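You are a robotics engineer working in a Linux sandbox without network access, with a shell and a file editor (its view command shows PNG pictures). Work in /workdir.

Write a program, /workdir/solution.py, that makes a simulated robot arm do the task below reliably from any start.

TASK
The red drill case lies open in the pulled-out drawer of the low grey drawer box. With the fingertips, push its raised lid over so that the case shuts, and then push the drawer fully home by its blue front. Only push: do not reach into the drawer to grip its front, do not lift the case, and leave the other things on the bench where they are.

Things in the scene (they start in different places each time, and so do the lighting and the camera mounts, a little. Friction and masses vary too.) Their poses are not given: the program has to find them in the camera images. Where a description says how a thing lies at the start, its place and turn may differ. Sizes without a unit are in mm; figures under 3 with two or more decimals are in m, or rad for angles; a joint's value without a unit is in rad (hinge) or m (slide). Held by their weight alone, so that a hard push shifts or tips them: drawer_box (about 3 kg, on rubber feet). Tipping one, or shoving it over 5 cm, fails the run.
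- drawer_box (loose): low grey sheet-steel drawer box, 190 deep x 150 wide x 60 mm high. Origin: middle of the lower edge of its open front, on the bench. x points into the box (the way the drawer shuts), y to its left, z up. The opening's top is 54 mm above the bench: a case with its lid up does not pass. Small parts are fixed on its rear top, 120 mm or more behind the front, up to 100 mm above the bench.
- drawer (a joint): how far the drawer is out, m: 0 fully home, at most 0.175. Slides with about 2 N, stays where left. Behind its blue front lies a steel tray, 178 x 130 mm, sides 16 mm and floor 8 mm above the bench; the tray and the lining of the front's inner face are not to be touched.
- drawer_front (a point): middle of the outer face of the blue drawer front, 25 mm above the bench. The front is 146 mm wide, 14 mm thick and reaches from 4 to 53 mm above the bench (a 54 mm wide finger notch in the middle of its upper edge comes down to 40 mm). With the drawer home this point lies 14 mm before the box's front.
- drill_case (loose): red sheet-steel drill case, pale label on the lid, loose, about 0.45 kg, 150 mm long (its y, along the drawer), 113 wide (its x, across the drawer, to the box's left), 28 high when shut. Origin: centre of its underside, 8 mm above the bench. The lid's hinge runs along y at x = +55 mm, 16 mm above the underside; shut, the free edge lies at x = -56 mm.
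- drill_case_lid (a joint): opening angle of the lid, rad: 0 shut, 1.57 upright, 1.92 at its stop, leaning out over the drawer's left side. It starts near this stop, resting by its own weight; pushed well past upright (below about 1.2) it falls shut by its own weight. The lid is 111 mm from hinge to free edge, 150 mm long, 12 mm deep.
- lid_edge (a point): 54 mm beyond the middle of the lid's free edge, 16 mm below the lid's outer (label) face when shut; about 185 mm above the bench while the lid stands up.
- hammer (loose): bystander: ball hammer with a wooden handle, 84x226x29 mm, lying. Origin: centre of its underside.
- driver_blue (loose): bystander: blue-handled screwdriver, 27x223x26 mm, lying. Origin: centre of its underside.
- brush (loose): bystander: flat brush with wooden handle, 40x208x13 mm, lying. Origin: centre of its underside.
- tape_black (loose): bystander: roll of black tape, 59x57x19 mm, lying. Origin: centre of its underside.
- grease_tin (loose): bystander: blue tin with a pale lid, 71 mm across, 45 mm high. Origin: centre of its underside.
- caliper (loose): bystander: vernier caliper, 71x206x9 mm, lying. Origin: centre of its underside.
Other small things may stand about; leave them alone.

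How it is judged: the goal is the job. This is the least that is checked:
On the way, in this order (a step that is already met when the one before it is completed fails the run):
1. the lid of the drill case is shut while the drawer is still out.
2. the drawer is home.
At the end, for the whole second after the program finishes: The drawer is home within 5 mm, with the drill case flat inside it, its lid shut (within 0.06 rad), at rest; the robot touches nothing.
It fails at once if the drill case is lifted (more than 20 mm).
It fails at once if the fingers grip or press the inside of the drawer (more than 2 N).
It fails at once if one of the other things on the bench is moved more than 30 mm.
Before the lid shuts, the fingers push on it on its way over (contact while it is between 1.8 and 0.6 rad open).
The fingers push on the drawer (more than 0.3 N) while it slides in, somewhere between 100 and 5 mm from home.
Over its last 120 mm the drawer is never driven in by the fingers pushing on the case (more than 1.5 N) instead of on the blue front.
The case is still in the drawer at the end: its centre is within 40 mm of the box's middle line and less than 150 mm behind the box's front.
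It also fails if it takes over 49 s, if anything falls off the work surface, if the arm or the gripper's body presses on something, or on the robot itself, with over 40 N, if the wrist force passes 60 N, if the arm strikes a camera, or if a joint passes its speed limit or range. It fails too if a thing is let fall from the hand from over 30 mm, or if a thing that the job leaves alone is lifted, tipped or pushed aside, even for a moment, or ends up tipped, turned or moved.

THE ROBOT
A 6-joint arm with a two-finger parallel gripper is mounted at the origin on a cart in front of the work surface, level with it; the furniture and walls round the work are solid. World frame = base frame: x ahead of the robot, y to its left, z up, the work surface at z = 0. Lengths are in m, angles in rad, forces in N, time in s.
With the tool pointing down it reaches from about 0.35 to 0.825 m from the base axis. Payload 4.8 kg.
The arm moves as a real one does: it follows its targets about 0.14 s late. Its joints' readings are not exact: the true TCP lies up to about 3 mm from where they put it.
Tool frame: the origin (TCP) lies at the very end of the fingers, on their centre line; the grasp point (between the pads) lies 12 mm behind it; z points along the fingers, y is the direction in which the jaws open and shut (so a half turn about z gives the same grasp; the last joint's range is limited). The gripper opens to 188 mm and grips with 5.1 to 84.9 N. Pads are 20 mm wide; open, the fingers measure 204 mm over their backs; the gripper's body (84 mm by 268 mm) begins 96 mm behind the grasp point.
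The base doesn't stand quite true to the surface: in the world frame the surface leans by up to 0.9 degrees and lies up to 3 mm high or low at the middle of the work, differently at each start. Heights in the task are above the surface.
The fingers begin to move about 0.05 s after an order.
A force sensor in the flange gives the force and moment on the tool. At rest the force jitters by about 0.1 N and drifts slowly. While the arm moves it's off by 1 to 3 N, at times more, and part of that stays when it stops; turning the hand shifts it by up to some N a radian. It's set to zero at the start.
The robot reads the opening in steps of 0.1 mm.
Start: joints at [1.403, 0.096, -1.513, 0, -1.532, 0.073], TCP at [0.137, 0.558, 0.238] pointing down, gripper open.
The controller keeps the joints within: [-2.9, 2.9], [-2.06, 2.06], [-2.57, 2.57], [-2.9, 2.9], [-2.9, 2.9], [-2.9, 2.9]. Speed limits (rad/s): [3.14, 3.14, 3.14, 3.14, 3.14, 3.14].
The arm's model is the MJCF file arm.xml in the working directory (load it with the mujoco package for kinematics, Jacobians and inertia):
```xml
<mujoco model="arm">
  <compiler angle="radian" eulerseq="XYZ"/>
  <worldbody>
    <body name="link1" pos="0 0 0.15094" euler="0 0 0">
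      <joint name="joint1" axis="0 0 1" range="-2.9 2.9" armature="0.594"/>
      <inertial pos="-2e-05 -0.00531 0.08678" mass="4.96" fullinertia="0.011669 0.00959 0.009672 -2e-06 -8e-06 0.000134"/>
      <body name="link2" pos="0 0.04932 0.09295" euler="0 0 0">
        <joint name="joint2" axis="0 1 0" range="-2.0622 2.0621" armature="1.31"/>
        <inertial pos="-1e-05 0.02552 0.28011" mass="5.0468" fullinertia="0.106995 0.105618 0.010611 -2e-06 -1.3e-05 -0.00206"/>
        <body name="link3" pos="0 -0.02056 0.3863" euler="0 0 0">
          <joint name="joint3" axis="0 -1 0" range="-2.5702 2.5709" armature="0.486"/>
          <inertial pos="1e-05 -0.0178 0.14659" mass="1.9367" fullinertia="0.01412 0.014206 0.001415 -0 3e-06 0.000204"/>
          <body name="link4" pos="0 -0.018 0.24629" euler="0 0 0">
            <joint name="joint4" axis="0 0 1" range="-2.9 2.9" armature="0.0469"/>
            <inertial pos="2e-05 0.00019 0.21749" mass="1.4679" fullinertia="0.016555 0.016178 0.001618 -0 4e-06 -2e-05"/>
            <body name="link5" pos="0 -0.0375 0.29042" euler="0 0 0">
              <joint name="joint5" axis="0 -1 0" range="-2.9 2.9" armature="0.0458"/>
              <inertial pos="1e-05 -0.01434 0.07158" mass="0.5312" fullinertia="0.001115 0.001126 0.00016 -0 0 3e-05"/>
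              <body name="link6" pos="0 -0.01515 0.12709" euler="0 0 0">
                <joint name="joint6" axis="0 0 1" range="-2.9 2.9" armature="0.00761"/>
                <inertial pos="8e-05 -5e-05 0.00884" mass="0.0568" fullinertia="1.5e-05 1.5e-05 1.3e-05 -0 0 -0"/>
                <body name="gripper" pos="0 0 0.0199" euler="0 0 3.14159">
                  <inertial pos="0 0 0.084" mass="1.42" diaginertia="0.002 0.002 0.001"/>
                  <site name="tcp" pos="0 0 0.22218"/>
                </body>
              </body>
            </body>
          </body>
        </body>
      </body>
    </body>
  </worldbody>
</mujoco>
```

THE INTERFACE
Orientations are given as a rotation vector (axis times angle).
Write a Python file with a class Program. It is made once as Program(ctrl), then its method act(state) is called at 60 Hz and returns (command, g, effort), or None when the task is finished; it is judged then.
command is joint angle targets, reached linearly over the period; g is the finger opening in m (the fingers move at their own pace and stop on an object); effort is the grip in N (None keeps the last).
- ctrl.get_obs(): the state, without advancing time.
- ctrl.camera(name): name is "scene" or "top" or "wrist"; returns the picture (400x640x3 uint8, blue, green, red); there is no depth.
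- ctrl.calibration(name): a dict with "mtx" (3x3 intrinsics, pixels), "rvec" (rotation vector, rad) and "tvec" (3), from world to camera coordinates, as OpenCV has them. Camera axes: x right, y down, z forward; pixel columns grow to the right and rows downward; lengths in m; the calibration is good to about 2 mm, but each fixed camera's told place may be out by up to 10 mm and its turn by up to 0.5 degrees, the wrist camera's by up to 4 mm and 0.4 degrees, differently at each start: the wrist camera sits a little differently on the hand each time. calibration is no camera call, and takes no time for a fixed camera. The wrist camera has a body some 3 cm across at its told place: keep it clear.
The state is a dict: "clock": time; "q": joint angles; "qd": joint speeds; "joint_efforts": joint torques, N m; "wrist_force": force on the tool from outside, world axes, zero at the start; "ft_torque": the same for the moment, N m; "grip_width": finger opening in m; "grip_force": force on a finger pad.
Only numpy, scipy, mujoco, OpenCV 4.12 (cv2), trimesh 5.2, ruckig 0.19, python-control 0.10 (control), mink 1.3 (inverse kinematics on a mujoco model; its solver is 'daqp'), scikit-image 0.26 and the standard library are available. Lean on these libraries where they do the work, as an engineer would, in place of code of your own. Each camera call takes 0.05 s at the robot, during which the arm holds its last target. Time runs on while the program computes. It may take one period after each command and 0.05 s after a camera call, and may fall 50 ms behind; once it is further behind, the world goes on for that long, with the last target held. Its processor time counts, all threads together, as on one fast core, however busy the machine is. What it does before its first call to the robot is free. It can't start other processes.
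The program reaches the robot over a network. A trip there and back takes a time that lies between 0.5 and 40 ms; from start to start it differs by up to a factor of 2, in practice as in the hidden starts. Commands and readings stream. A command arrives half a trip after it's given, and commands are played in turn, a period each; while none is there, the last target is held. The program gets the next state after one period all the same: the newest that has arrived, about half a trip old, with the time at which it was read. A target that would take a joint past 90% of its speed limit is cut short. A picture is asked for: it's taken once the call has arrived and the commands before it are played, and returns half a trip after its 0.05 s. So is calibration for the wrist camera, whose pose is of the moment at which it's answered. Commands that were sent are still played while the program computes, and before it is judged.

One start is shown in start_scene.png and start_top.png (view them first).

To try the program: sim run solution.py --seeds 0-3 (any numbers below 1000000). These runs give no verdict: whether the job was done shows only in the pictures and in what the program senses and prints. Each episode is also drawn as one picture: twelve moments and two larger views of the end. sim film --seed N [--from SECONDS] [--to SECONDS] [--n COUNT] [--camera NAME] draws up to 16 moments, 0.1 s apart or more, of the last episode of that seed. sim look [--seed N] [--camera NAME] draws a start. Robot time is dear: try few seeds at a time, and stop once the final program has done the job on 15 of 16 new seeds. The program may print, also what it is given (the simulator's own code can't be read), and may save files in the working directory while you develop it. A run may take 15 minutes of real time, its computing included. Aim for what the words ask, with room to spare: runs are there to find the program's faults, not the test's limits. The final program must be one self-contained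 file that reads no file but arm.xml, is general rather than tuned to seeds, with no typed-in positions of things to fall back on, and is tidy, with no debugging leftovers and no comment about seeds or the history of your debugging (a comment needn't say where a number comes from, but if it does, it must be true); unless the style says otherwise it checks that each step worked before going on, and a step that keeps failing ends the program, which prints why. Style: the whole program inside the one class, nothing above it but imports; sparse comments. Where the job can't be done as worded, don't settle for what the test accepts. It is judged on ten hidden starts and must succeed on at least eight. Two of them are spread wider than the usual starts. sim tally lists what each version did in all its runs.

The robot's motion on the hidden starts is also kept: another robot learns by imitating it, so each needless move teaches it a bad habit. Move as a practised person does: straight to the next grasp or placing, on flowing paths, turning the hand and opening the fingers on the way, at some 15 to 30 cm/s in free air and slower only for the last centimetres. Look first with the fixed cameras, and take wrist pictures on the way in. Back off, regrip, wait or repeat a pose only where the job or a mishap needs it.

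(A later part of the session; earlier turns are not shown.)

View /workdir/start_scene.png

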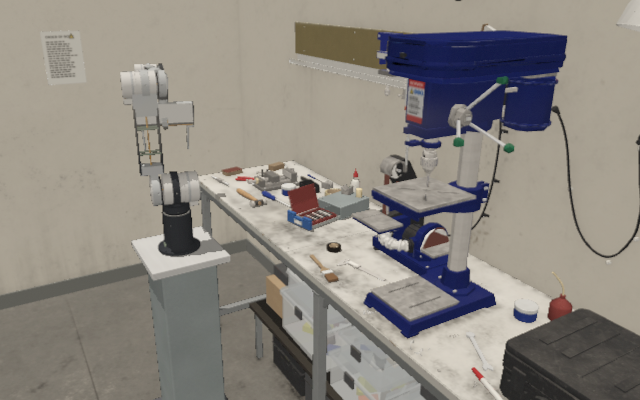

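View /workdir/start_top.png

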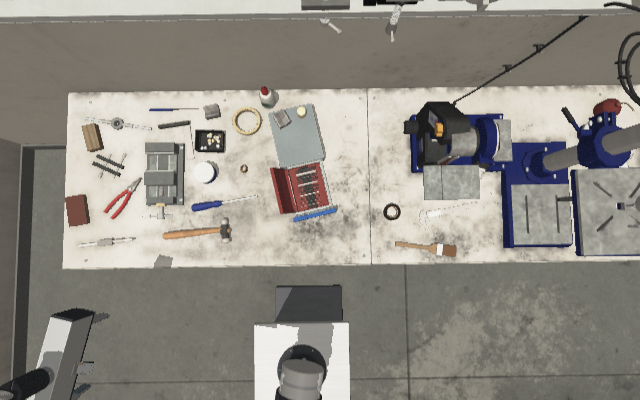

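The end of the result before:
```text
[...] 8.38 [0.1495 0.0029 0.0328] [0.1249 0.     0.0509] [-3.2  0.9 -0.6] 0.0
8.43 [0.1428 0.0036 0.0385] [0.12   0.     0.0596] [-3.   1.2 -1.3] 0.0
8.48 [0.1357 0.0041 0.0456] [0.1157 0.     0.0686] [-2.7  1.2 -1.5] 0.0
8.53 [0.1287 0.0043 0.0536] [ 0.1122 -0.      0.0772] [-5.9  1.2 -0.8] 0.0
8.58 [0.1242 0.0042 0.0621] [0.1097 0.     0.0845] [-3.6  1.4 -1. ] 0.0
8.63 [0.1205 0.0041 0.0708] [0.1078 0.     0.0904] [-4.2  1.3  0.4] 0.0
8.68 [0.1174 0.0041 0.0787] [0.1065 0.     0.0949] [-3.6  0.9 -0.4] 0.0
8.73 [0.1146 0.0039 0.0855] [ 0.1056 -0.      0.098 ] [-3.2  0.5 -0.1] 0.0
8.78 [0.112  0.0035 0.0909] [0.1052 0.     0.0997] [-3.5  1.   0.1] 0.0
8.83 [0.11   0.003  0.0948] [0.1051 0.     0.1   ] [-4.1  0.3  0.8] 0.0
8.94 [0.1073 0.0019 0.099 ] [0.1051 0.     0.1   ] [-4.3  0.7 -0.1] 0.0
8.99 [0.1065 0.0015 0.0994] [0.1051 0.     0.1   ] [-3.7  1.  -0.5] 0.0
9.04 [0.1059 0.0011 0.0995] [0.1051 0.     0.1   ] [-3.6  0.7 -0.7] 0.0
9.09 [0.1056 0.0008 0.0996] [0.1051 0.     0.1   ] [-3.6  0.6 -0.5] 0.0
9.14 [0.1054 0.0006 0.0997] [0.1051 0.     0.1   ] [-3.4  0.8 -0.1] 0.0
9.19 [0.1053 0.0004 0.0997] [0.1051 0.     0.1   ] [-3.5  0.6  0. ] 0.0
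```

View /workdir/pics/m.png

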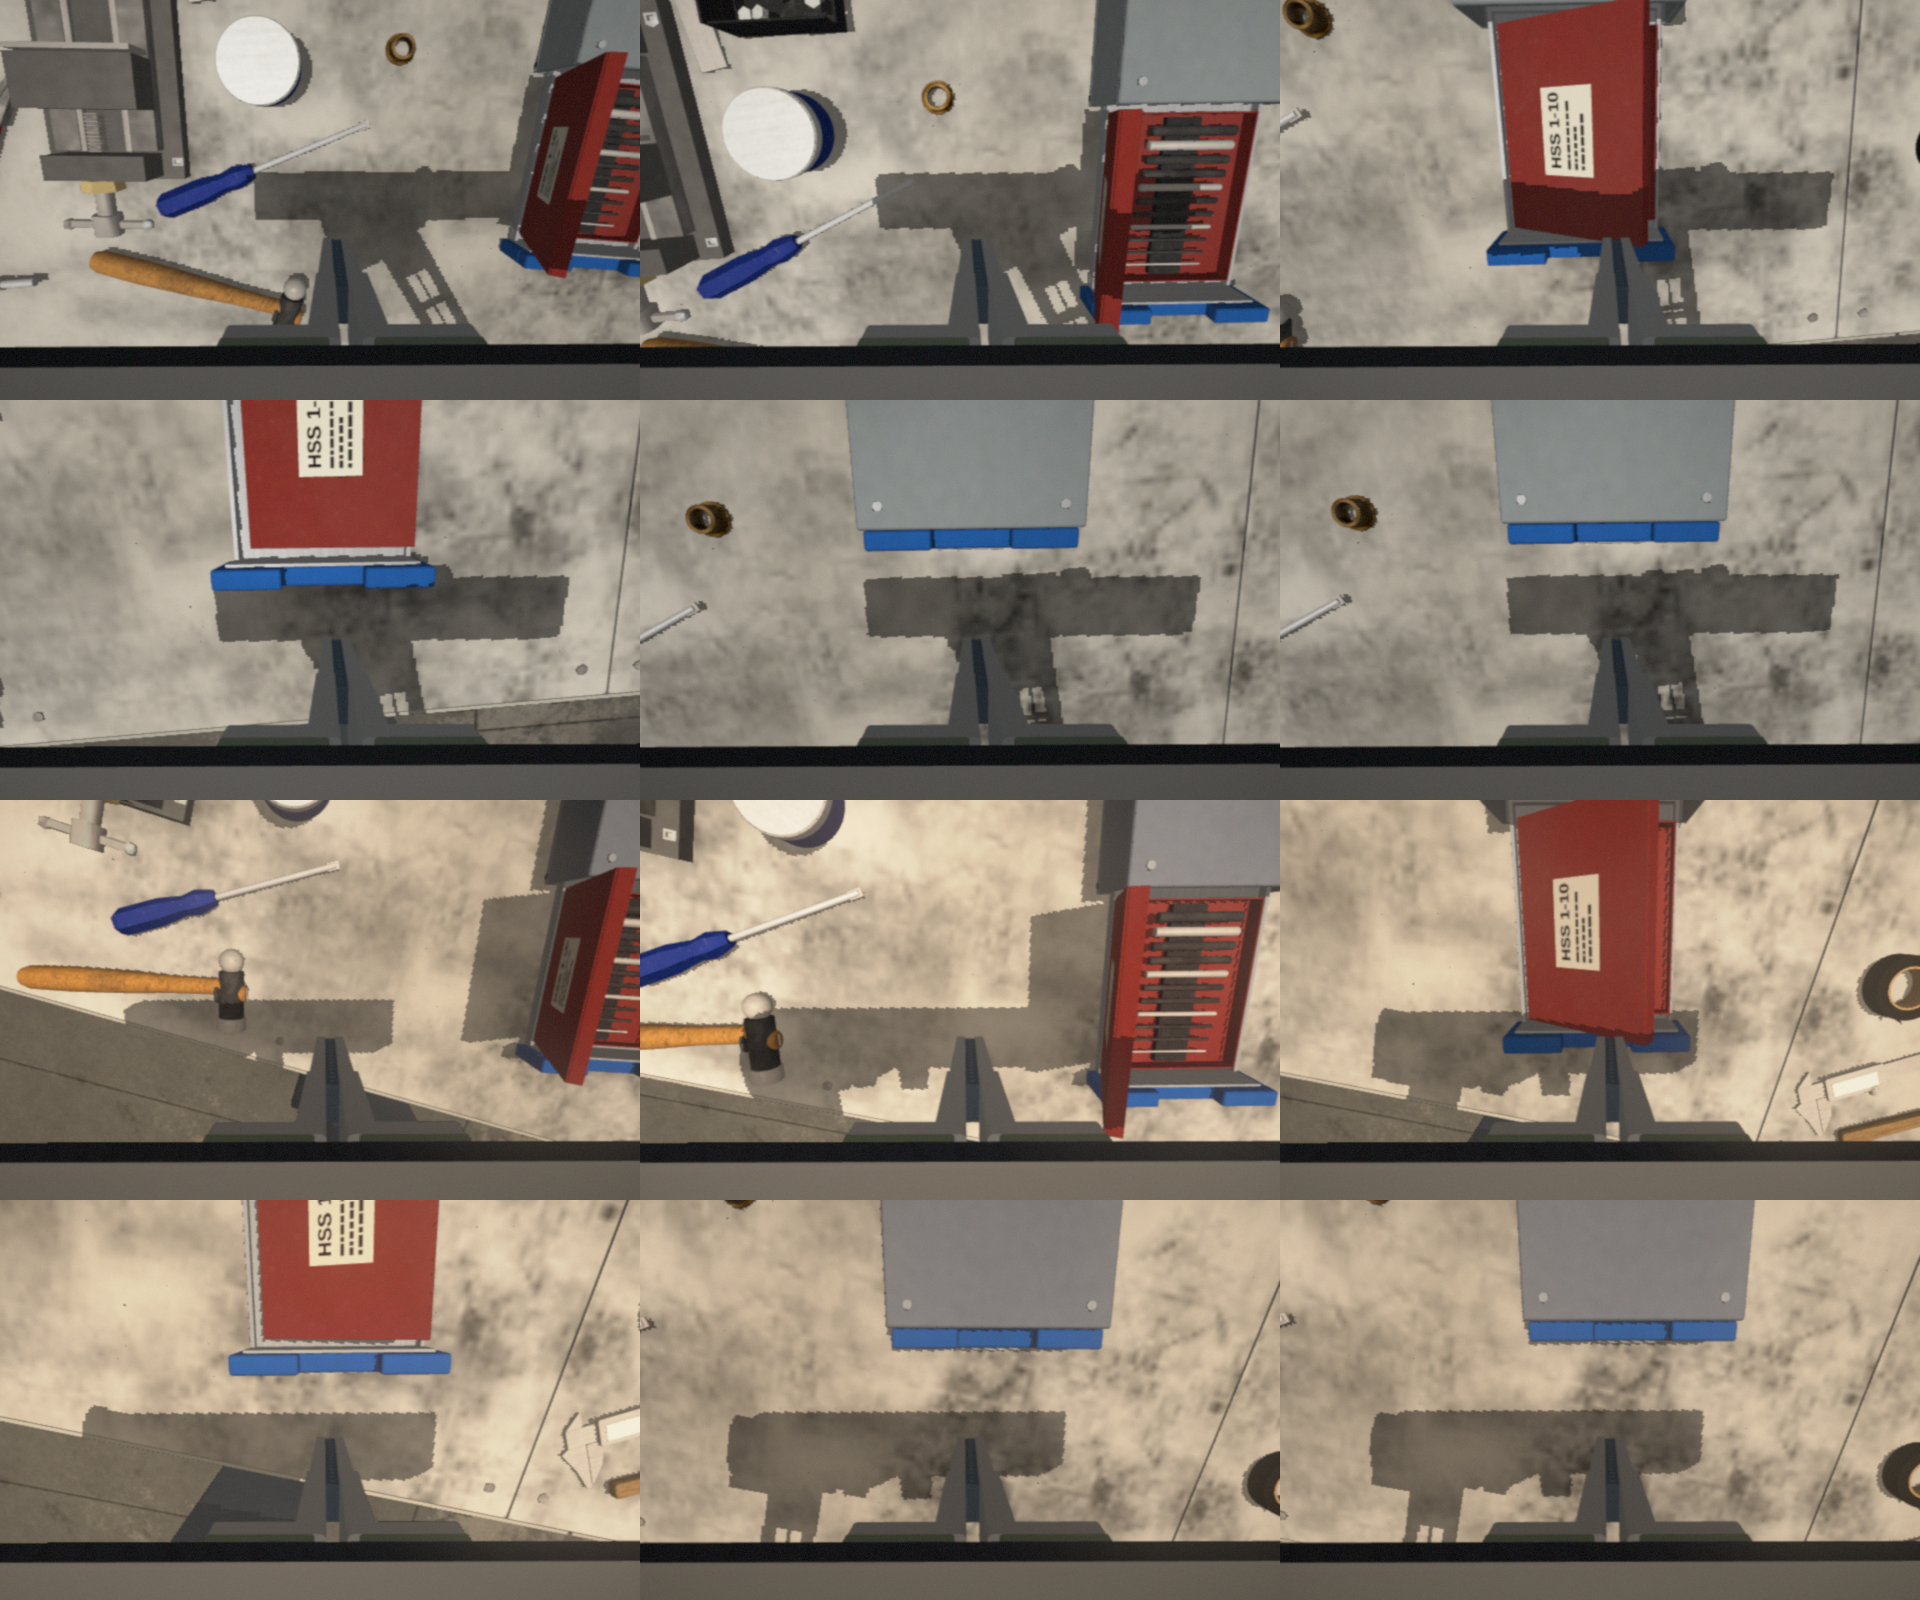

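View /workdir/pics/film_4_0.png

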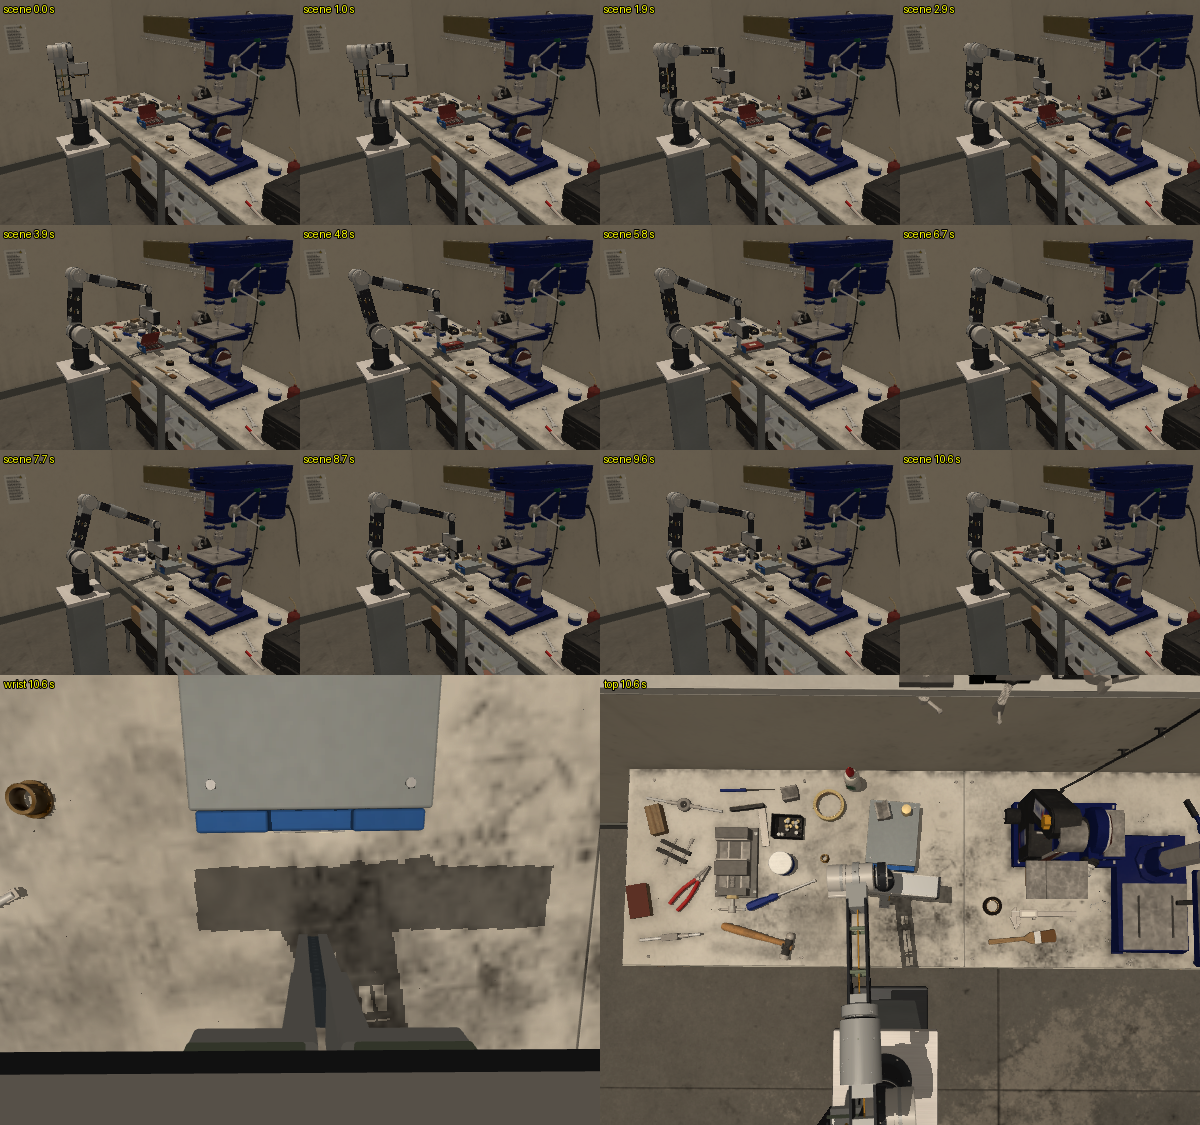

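```bash
cd /workdir; sim film --seed 1 --from 3.4 --to 4.9 --n 16 --camera wrist
```

```text
picture: /workdir/pics/part_0_1.png
```

View /workdir/pics/part_0_1.png

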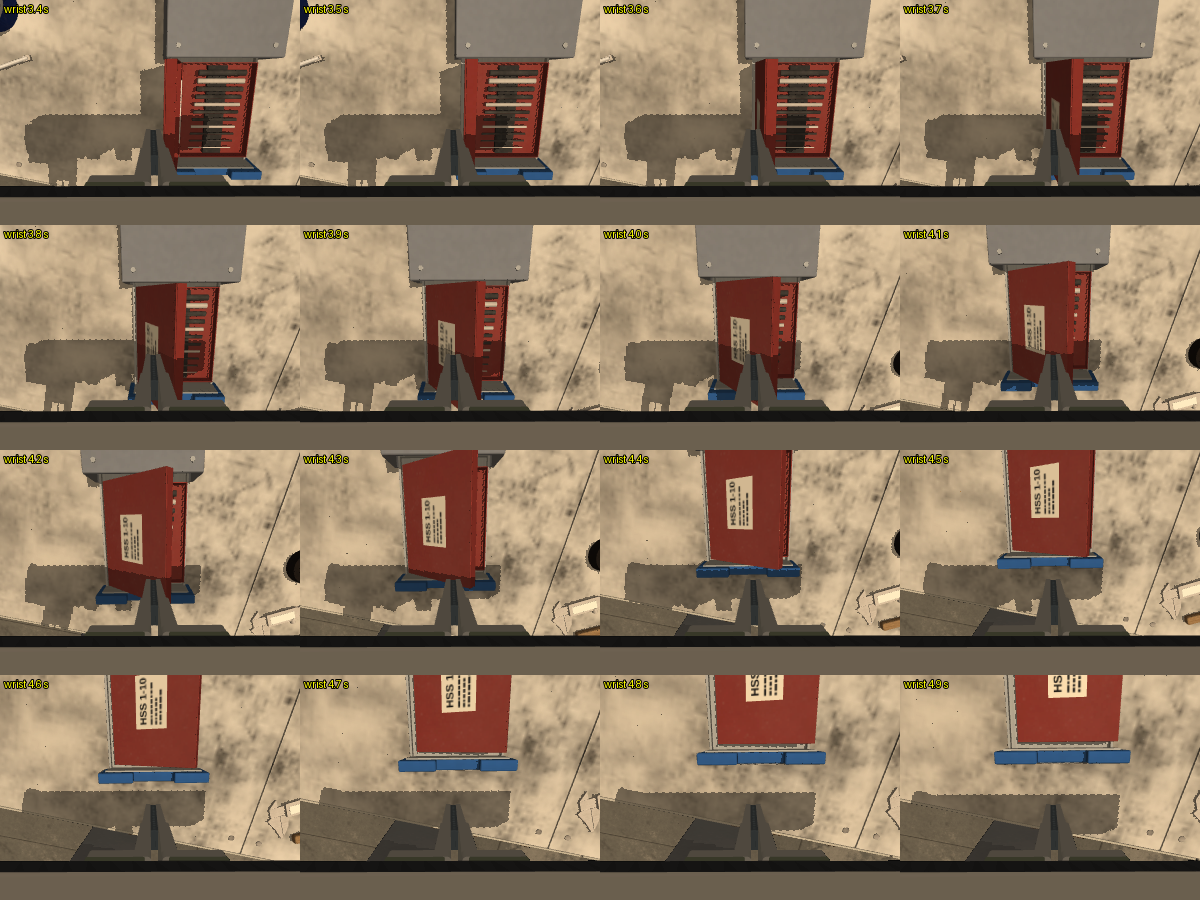

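```bash
cd /workdir; cat > solution.py <<'E'
import itertools

import cv2
import mink
import mujoco
import numpy as np
from scipy.interpolate import BSpline
from scipy.optimize import least_squares


class Program:
    """Pushes the drill case's lid shut, then the drawer home, with closed fingertips.

    Hand poses are (x, y, z, yaw) in the drawer frame: origin on the bench below the
    middle of the blue front's outer face as found, x into the box, y to its left.
    """

    class Failure(Exception):
        pass

    DT = 1 / 60
    TRIES = 3
    CAMERA_TIME = 0.05

    FRONT_TOPS = [((0, 0.014), (0.027, 0.073), (0.053,)),
                  ((0, 0.014), (-0.027, 0.027), (0.040,)),
                  ((0, 0.014), (-0.073, -0.027), (0.053,))]
    FRONT_THICKNESS = 0.014
    FULL_TRAVEL = 0.175
    CASE_HALF_LENGTH = 0.075
    CASE_IN_TRAY = 0.098
    CASE_BASE = ((-0.075, 0.075), (-0.056, 0.056), (0.016, 0.024))
    HINGE = np.array([0, 0.055, 0.024])
    LID = ((-0.075, 0.075), (-0.111, 0), (0, 0.012))
    LABEL = ((-0.035, 0.035), (-0.078, -0.033), (0.012,))
    LID_STOP = 1.92
    LID_SHUT = 0.15

    FINGER_HALF_WIDTH = 0.010
    PUSH_HEIGHT = 0.025
    PUSH_START = -0.022
    FREE_SPEED, PUSH_SPEED, TOUCH_SPEED, CREEP_SPEED = 0.29, 0.16, 0.07, 0.03
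    ACCELERATION = 0.7
    BUMP_FORCE = 20.0

    def __init__(self, ctrl):
        self.ctrl = ctrl
        self.model = mujoco.MjModel.from_xml_path("arm.xml")
        self.data = mujoco.MjData(self.model)
        self.arm = mink.Configuration(self.model)
        self.task = mink.FrameTask("tcp", "site", position_cost=1.0, orientation_cost=0.5)
        self.limits = [mink.ConfigurationLimit(self.model)]
        self.script = self.run()

    def act(self, state):
        self.state = state
        try:
            return next(self.script), 0.0, 20.0
        except StopIteration:
            print("Done: the lid is shut and the drawer is home.")
        except self.Failure as failure:
            print(f"Stopped: {failure}")
        return None

    # The job

    def run(self):
        self.find_drawer()
        self.mount_wrist_camera()
        self.start_from_here()
        yield from self.shut_lid()
        yield from self.close_drawer()

    def shut_lid(self):
        for attempt in range(self.TRIES):
            path = self.lid_path(again=attempt > 0)
            over_lid = np.argmax((path[:, 0] > 0.05) & (path[:, 1] < 0.155) & (path[:, 2] < 0.12))
            before_front = np.flatnonzero(path[:, 2] > 0.058)[-1]
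            if not (yield from self.follow(path[:over_lid])):
                continue
            self.look()
            if not (yield from self.follow(path[over_lid:before_front])):
                continue
            if self.lid_is_shut():
                rest = path[before_front:]
            else:
                # The lid sinks slowly and may still be on its way.
                yield from self.follow([self.pose] * 30)
                if not self.lid_is_shut():
                    continue
                rest = self.front_path(self.PUSH_START)
            if (yield from self.follow(rest)):
                return
        raise self.Failure("could not shut the lid and get to the drawer's front")

    def close_drawer(self):
        # The raised lid stood clear of the box, so the drawer is out at least this far.
        least_travel = self.case[0] + self.CASE_HALF_LENGTH - self.FRONT_THICKNESS
        for attempt in range(self.TRIES):
            stopped = yield from self.push(least_travel)
            reached = self.hand_pose()[0]
            travel = reached + self.FINGER_HALF_WIDTH
            yield from self.follow(self.plan([(reached - 0.03, 0, self.PUSH_HEIGHT, 0.2),
                                              (reached - 0.045, 0, 0.07, 0.2)]))
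            if stopped and travel > least_travel - 0.006 and self.case_is_hidden(travel):
                return
            if attempt < self.TRIES - 1:
                yield from self.follow(self.front_path(reached - 0.012))
        raise self.Failure(f"the drawer is not home after {1000 * travel:.0f} mm of travel")

    def lid_path(self, again):
        """One stroke: round behind the lid, over with it, and down before the drawer."""
        x, y = self.case[:2]
        if again:
            low = 0.045
            lead_in = [(*self.pose[:2], 0.19, 0.2), (x - 0.05, y + 0.19, 0.19, 0.2)]
        else:
            low = 0.068
            beside = np.array([x - 0.035, y + 0.27])
            lead_in = [(*(self.pose[:2] + beside) / 2, self.pose[2], self.FREE_SPEED),
                       (*beside, 0.17, self.FREE_SPEED)]
        return self.plan(lead_in + [
            (x - 0.005, y + 0.170, 0.105, 0.20),
            (x, y + 0.115, 0.105, 0.10),
            (x, y + 0.060, 0.108, 0.15),
            (x, y + 0.015, 0.098, 0.15),
            (x - 0.005, y - 0.015, low, 0.15),
            (x - 0.050, y - 0.012, 0.080, 0.20),
            (-0.010, 0, 0.086, 0.20),
            (-0.046, 0, 0.066, 0.18),
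            (-0.044, 0, self.PUSH_HEIGHT, 0.12),
            (self.PUSH_START, 0, self.PUSH_HEIGHT, self.TOUCH_SPEED)], self.TOUCH_SPEED)

    def front_path(self, x):
        return self.plan([(x - 0.025, 0, self.PUSH_HEIGHT, 0.12),
                          (x, 0, self.PUSH_HEIGHT, self.TOUCH_SPEED)], self.TOUCH_SPEED)

    def push(self, least_travel):
        """Slides the drawer in; True if it came up against a stop."""
        x, speed = self.pose[0], self.TOUCH_SPEED
        moving_from = x + 0.02
        creep_from = least_travel - self.FINGER_HALF_WIDTH
        inward = self.turn(self.frame[2])[:, 0]
        forces, places = [], []
        while x < self.FULL_TRAVEL + 0.01:
            braking = np.sqrt(self.CREEP_SPEED ** 2 + 0.6 * max(creep_from - x, 0))
            wanted = min(self.TOUCH_SPEED if x < moving_from else self.PUSH_SPEED, braking)
            speed = min(wanted, speed + self.ACCELERATION * self.DT)
            x += speed * self.DT
            yield self.command((x, 0, self.PUSH_HEIGHT, 0))
            forces.append(-self.state["wrist_force"] @ inward)
            places.append(self.hand_pose()[0])
            if len(forces) > 6:
                rise = min(forces[-2:]) - np.median(forces[-45:])
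                stalled = places[-1] - places[-4] < 0.4 * self.CREEP_SPEED * 3 * self.DT
                if rise > 12 or (rise > 4 and stalled):
                    return True
        return False

    # Motion

    @staticmethod
    def turn(yaw):
        c, s = np.cos(yaw), np.sin(yaw)
        return np.array([[c, -s, 0], [s, c, 0], [0, 0, 1]])

    def place(self, points, pose):
        return np.asarray(points) @ self.turn(pose[2]).T + (pose[0], pose[1], 0)

    def tcp(self, q):
        self.data.qpos[:] = q
        mujoco.mj_kinematics(self.model, self.data)
        return self.data.site("tcp").xpos.copy(), self.data.site("tcp").xmat.reshape(3, 3).copy()

    def hand_pose(self):
        position, rotation = self.tcp(self.state["q"])
        back = self.turn(-self.frame[2])
        heading = back @ rotation[:, 0]
        return np.r_[back @ (position - (*self.frame[:2], 0)), np.arctan2(heading[1], heading[0])]

    def start_from_here(self):
        self.arm.update(self.state["q"])
        self.frame, self.easing = self.drawer.copy(), self.drawer.copy()
        self.pose = self.hand_pose()

    def command(self, pose):
        # The frame glides to each new estimate, so corrections blend into the motion.
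        self.easing += 0.15 * (self.drawer - self.easing)
        self.frame += 0.15 * (self.easing - self.frame)
        self.pose = np.array(pose, float)
        down = mink.SO3.from_z_radians(self.frame[2] + pose[3]) @ mink.SO3.from_x_radians(np.pi)
        self.task.set_target(
            mink.SE3.from_rotation_and_translation(down, self.place(pose[:3], self.frame)))
        for _ in range(2):
            velocity = mink.solve_ik(self.arm, [self.task], self.DT, "daqp", 1e-6, limits=self.limits)
            self.arm.integrate_inplace(velocity, self.DT)
        return self.arm.q

    def plan(self, corners, end_speed=0.0):
        """Poses, one per period, on a spline from here past corners of (x, y, z, speed)."""
        corners = np.vstack([np.r_[self.pose[:3], corners[0][3]], corners])
        yaws = np.zeros(len(corners))
        yaws[:2] = self.pose[3], self.pose[3] / 2
        degree = min(3, len(corners) - 1)
        knots = np.pad(np.linspace(0, 1, len(corners) - degree + 1), degree, "edge")
        curve = BSpline(knots, np.c_[corners, yaws], degree)(np.linspace(0, 1, 500))
        poses, speed = curve[:, [0, 1, 2, 4]], curve[:, 3]

        steps = np.diff(poses[:, :3], axis=0)
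        lengths = np.linalg.norm(steps, axis=1) + 1e-9
        bend = np.linalg.norm(np.diff(steps / lengths[:, None], axis=0), axis=1) / lengths[1:]
        speed[1:-1] = np.minimum(speed[1:-1], np.sqrt(self.ACCELERATION / (bend + 1e-6)))
        speed[[0, -1]] = 0, end_speed
        gain = 2 * self.ACCELERATION * np.r_[0, np.cumsum(lengths)]
        squared = np.minimum.accumulate(speed ** 2 - gain) + gain
        squared = np.minimum.accumulate((squared + gain)[::-1])[::-1] - gain
        speed = np.sqrt(np.maximum(squared, 0))
        times = np.r_[0, np.cumsum(2 * lengths / (speed[1:] + speed[:-1]))]
        ticks = np.linspace(0, times[-1], int(np.ceil(times[-1] / self.DT)) + 1)[1:]
        return np.stack([np.interp(ticks, times, column) for column in poses.T], axis=1)

    def follow(self, path):
        """Plays a path; on a bump it backs out the way it came and returns False."""
        resting = np.linalg.norm(self.state["wrist_force"])
        for i, pose in enumerate(path):
            yield self.command(pose)
            if np.linalg.norm(self.state["wrist_force"]) > max(self.BUMP_FORCE, resting + 10):
                for earlier in path[max(i - 30, 0):i][::-1]:
                    yield self.command(earlier)
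                return False
        return True

    # Vision; a camera is (intrinsics, rotation to the world, place)

    def calibrated(self, name):
        calibration = self.ctrl.calibration(name)
        rotation = cv2.Rodrigues(np.asarray(calibration["rvec"], float))[0].T
        return calibration["mtx"], rotation, -rotation @ np.ravel(calibration["tvec"])

    def mount_wrist_camera(self):
        intrinsics, rotation, centre = self.calibrated("wrist")
        position, hand = self.tcp(self.ctrl.get_obs()["q"])
        self.mount = intrinsics, hand.T @ rotation, hand.T @ (centre - position)

    def wrist_picture(self):
        image = self.ctrl.camera("wrist")
        before, after = self.state, self.ctrl.get_obs()
        share = 1 - self.CAMERA_TIME / max(after["clock"] - before["clock"], self.CAMERA_TIME)
        position, hand = self.tcp(before["q"] + share * (after["q"] - before["q"]))
        intrinsics, rotation, centre = self.mount
        return image, (intrinsics, hand @ rotation, position + hand @ centre)

    @staticmethod
    def project(camera, points):
        intrinsics, rotation, centre = camera
        pixels = (np.asarray(points) - centre) @ rotation @ intrinsics.T
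        return pixels[:, :2] / pixels[:, 2:]

    @staticmethod
    def on_level(camera, mask, height):
        """Where a mask's pixels lie in the world if they are at the given height."""
        intrinsics, rotation, centre = camera
        rows, columns = np.nonzero(mask)
        rays = np.c_[columns, rows, np.ones(len(rows))] @ np.linalg.inv(intrinsics).T @ rotation.T
        return (centre + rays * (height - centre[2]) / rays[:, 2:])[:, :2]

    @staticmethod
    def colours(image):
        hsv = cv2.cvtColor(image, cv2.COLOR_BGR2HSV)
        blue = cv2.inRange(hsv, (100, 70, 40), (113, 255, 255))
        red = cv2.inRange(hsv, (0, 65, 25), (8, 255, 255)) | cv2.inRange(hsv, (172, 65, 25), (180, 255, 255))
        return [cv2.morphologyEx(mask, cv2.MORPH_CLOSE, np.ones((3, 3))) for mask in (blue, red)]

    def find_drawer(self):
        """Finds, in the top picture, the blue bar that has the red case behind it."""
        camera = self.calibrated("top")
        for _ in range(self.TRIES):
            blue, red = self.colours(self.ctrl.camera("top"))
            reds = self.on_level(camera, red, 0.03)
            _, labels, stats, _ = cv2.connectedComponentsWithStats(blue)
            candidates = []
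            for label in 1 + np.flatnonzero(stats[1:, cv2.CC_STAT_AREA] > 50):
                points = self.on_level(camera, labels == label, 0.05)
                middle = points.mean(axis=0)
                along, across = np.linalg.svd(points - middle, full_matrices=False)[2]
                if not 0.11 < np.ptp(points @ along) < 0.18:
                    continue
                for inward in (across, -across):
                    behind, aside = (reds - middle) @ inward, (reds - middle) @ along
                    count = np.sum((behind > 0) & (behind < 0.18) & (np.abs(aside) < 0.1))
                    origin = middle - inward * self.FRONT_THICKNESS / 2
                    candidates.append((count, *origin, np.arctan2(inward[1], inward[0])))
            if candidates and max(candidates)[0] > 300:
                self.drawer = np.array(max(candidates)[1:])
                self.case = np.array([self.CASE_IN_TRAY, 0, 0])
                self.lid = self.LID_STOP
                self.fit(camera, blue, red, np.full(blue.shape, 255, np.uint8), [self.lid])
                return
        raise self.Failure("found no blue drawer front with a red case behind it")

    def look(self, lid_guesses=None):
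        """Refines drawer, case and lid from a wrist picture; False if they are not made out."""
        image, camera = self.wrist_picture()
        # The hand fills the bottom of the picture, and the fingers reach up from there.
        u, v = self.project(self.mount, np.zeros((1, 3)))[0].astype(int)
        clear = np.zeros(image.shape[:2], np.uint8)
        clear[3:v + 75, 3:-3] = 255
        clear[v - 20:, u - 45:u + 45] = 0
        return self.fit(camera, *self.colours(image), clear, lid_guesses or [self.lid])

    def lid_is_shut(self):
        return self.look([0.0, 0.3, 0.6, 1.0, 1.5, self.LID_STOP]) and self.lid < self.LID_SHUT

    def case_is_hidden(self, travel):
        image, camera = self.wrist_picture()
        blue, red = self.colours(image)
        shown = []
        for mask, height, depth in ((blue, 0.05, 0.03), (red, 0.036, 0.08)):
            offsets = (self.on_level(camera, mask, height) - self.frame[:2]) @ self.turn(self.frame[2])[:2, :2]
            shown.append(np.sum(np.all(np.abs(offsets - (travel, 0)) < (depth, 0.06), axis=1)))
        return shown[0] > 500 and shown[1] < 100

    @staticmethod
    def outline(mask, clear, with_holes):
        mode = cv2.RETR_LIST if with_holes else cv2.RETR_EXTERNAL
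        contours = [c[:, 0] for c in cv2.findContours(mask, mode, cv2.CHAIN_APPROX_NONE)[0] if len(c) > 25]
        points = np.vstack([np.zeros((0, 2), int)] + contours)
        return points[clear[points[:, 1], points[:, 0]] > 0]

    @staticmethod
    def distance(pixels, corners):
        """Signed distance of pixels from the convex hull of corners, negative inside."""
        hull = corners[cv2.convexHull(corners.astype(np.float32), returnPoints=False)[:, 0]]
        edges = np.concatenate([hull[1:], hull[:1]]) - hull
        normals = edges[:, ::-1] * (1, -1) / np.hypot(*edges.T)[:, None]
        return (normals @ pixels.T - (normals * hull).sum(axis=1)[:, None]).max(axis=0)

    def fit(self, camera, blue, red, clear, lid_guesses):
        """Fits the model's outlines to those of the blue and red masks."""
        *tops, base, lid, label = (np.array(list(itertools.product(*box))) for box in
                                   (*self.FRONT_TOPS, self.CASE_BASE, self.LID, self.LABEL))
        lowered = lid_guesses[0] < 1

        def misses(p, blues, reds):
            drawer, case, angle, height = p[:3], p[3:6], p[6], p[7]
            view = (camera[0], self.turn(-drawer[2]) @ camera[1],
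                    self.turn(-drawer[2]) @ (camera[2] - (*drawer[:2], height)))
            c, s = np.cos(angle), np.sin(angle)
            swung = np.vstack([lid, label]) @ np.array([[1, 0, 0], [0, c, -s], [0, s, c]]) + self.HINGE
            corners = self.project(view, self.place(np.vstack([base, swung]), case))
            front = np.min([self.distance(blues, self.project(view, top)) for top in tops], axis=0)
            body = np.minimum(self.distance(reds, corners[:8]), self.distance(reds, corners[8:16]))
            if lowered and angle < 1:
                body = np.maximum(body, -self.distance(reds, corners[16:]))
            # Contour pixels lie half a pixel inside the true edge.
            return front + 0.5, body + 0.5

        guess = np.r_[self.drawer, self.case, lid_guesses[0], 0]
        outlines = self.outline(blue, clear, False), self.outline(red, clear, lowered)
        gate = 0.035 * camera[0][0, 0] / camera[2][2]
        outlines = [points[miss < gate] for points, miss in zip(outlines, misses(guess, *outlines))]
        if min(map(len, outlines)) < 40:
            return False
        outlines = [points[::len(points) // 120 + 1] for points in outlines]

        starts = [np.r_[guess[:6], angle, 0] for angle in lid_guesses]
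        best = min(starts, key=lambda p: np.log1p((misses(p, *outlines)[1] / 3) ** 2).sum())
        prior = best.copy()
        spread = np.array([0.02, 0.02, 0.03, 0.004, 0.003, 0.015, 0.3, 0.003])
        for loss, scale in (("soft_l1", 3.0), ("cauchy", 1.5)):
            best = least_squares(lambda p: np.concatenate([*misses(p, *outlines), (p - prior) / spread]),
                                 best, loss=loss, f_scale=scale, x_scale=spread, max_nfev=7, ftol=1e-3).x
        if min(np.mean(np.abs(miss) < 3) for miss in misses(best, *outlines)) < 0.4:
            return False
        self.drawer, self.case, self.lid = best[:3], best[3:6], best[6]
        return True
E
cat > dev/off.py <<'E'
import sys;sys.path.insert(0,'.')
import cv2,numpy as np,pickle,glob,time,itertools
from solution import Program
np.set_printoptions(precision=4,suppress=True,linewidth=150)
def draw(P,im,cam):
    im=cv2.resize(im,None,fx=2,fy=2);B=lambda b:np.array(list(itertools.product(*b)))
    c,s=np.cos(P.lid),np.sin(P.lid);M=np.array([[1,0,0],[0,c,-s],[0,s,c]])
    for pts in [B(t) for t in P.FRONT_TOPS]+[P.place(x,P.case) for x in (B(P.CASE_BASE),B(P.LID)@M+P.HINGE,B(P.LABEL)@M+P.HINGE)]:
        u=P.project(cam,P.place(pts,P.drawer))*2+.5
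        cv2.polylines(im,[(cv2.convexHull(u.astype('f4'))*16).astype('i4')],True,(0,255,0),1,cv2.LINE_AA,4)
    return im
class C:
    def calibration(s,n): return s.d['wcal'][0] if n=='wrist' else s.d['pics'][0][4]
    def camera(s,n): return s.p[1]
    def get_obs(s): return s.o
if __name__=='__main__':
  out=[]
  for f in sorted(glob.glob('data/run*'))[:2]:
    c=C();c.d=d=pickle.load(open(f,'rb'));P=Program(c);c.p=d['pics'][0];t=time.process_time();P.find_drawer()
    print('top',P.drawer,P.case,P.lid,time.process_time()-t)
    c.o={'q':d['wcal'][1]};P.mount_wrist_camera()
    for i,g in((2,None),(3,[0,.3,.6,1,1.5]),(4,[0,.3,.6,1,1.5])):
        c.p=d['pics'][i];P.state=c.p[2];c.o=c.p[3];t=time.process_time();ok=P.look(g)
        print(i,ok,P.drawer,P.case,P.lid,time.process_time()-t)
        out.append(draw(P,*P.wrist_picture())[:700,(700 if i==2 else 300):][:,:580])
    for i in (5,6):
      c.p=d['pics'][i]
      for k in (2,3):
        P.state=c.o=c.p[k];im,cam=P.wrist_picture();b=P.colours(im)[0];b[200:]=0;print(i,k,P.on_level(cam,b,.05).mean(0))
  cv2.imwrite('pics/m.png',np.vstack([np.hstack(out[:3]),np.hstack(out[3:])]))
E
OMP_NUM_THREADS=1 OPENBLAS_NUM_THREADS=1 python dev/off.py
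```

View /workdir/pics/m.png

```text
top [ 0.4775  0.0032 -0.0836] [ 0.1    -0.0003 -0.0001] 1.9178672706886515 0.025947930000000063
2 False [ 0.4775  0.0032 -0.0836] [ 0.1    -0.0003 -0.0001] 1.9178672706886515 0.022201523
3 True [ 0.4709 -0.0006 -0.0662] [ 0.1005 -0.0058 -0.002 ] 0.5156202793027624 0.023856372000000015
4 True [ 0.471  -0.0006 -0.0661] [ 0.1007 -0.0064 -0.0026] 0.054725170196819696 0.024693570999999914
5 2 [ 0.6441 -0.0125]
5 3 [ 0.6427 -0.0121]
6 2 [ 0.6442 -0.0126]
6 3 [ 0.6442 -0.0126]
top [ 0.4392 -0.0474  0.2274] [0.0982 0.0006 0.0003] 1.9122457540768019 0.018777575999999963
2 True [ 0.4477 -0.0578  0.2338] [ 0.0962 -0.001  -0.0034] 1.9153496382619797 0.02146304100000007
3 True [ 0.446  -0.0584  0.2274] [ 0.0972 -0.0062 -0.0005] 0.6838011882757443 0.025533291999999985
4 True [ 0.4454 -0.0586  0.2265] [ 0.0984 -0.0067  0.0076] 0.40198394239794943 0.02401803899999988
5 2 [ 0.612  -0.0202]
5 3 [ 0.6104 -0.0216]
6 2 [ 0.612 -0.02 ]
6 3 [ 0.6119 -0.0201]
```

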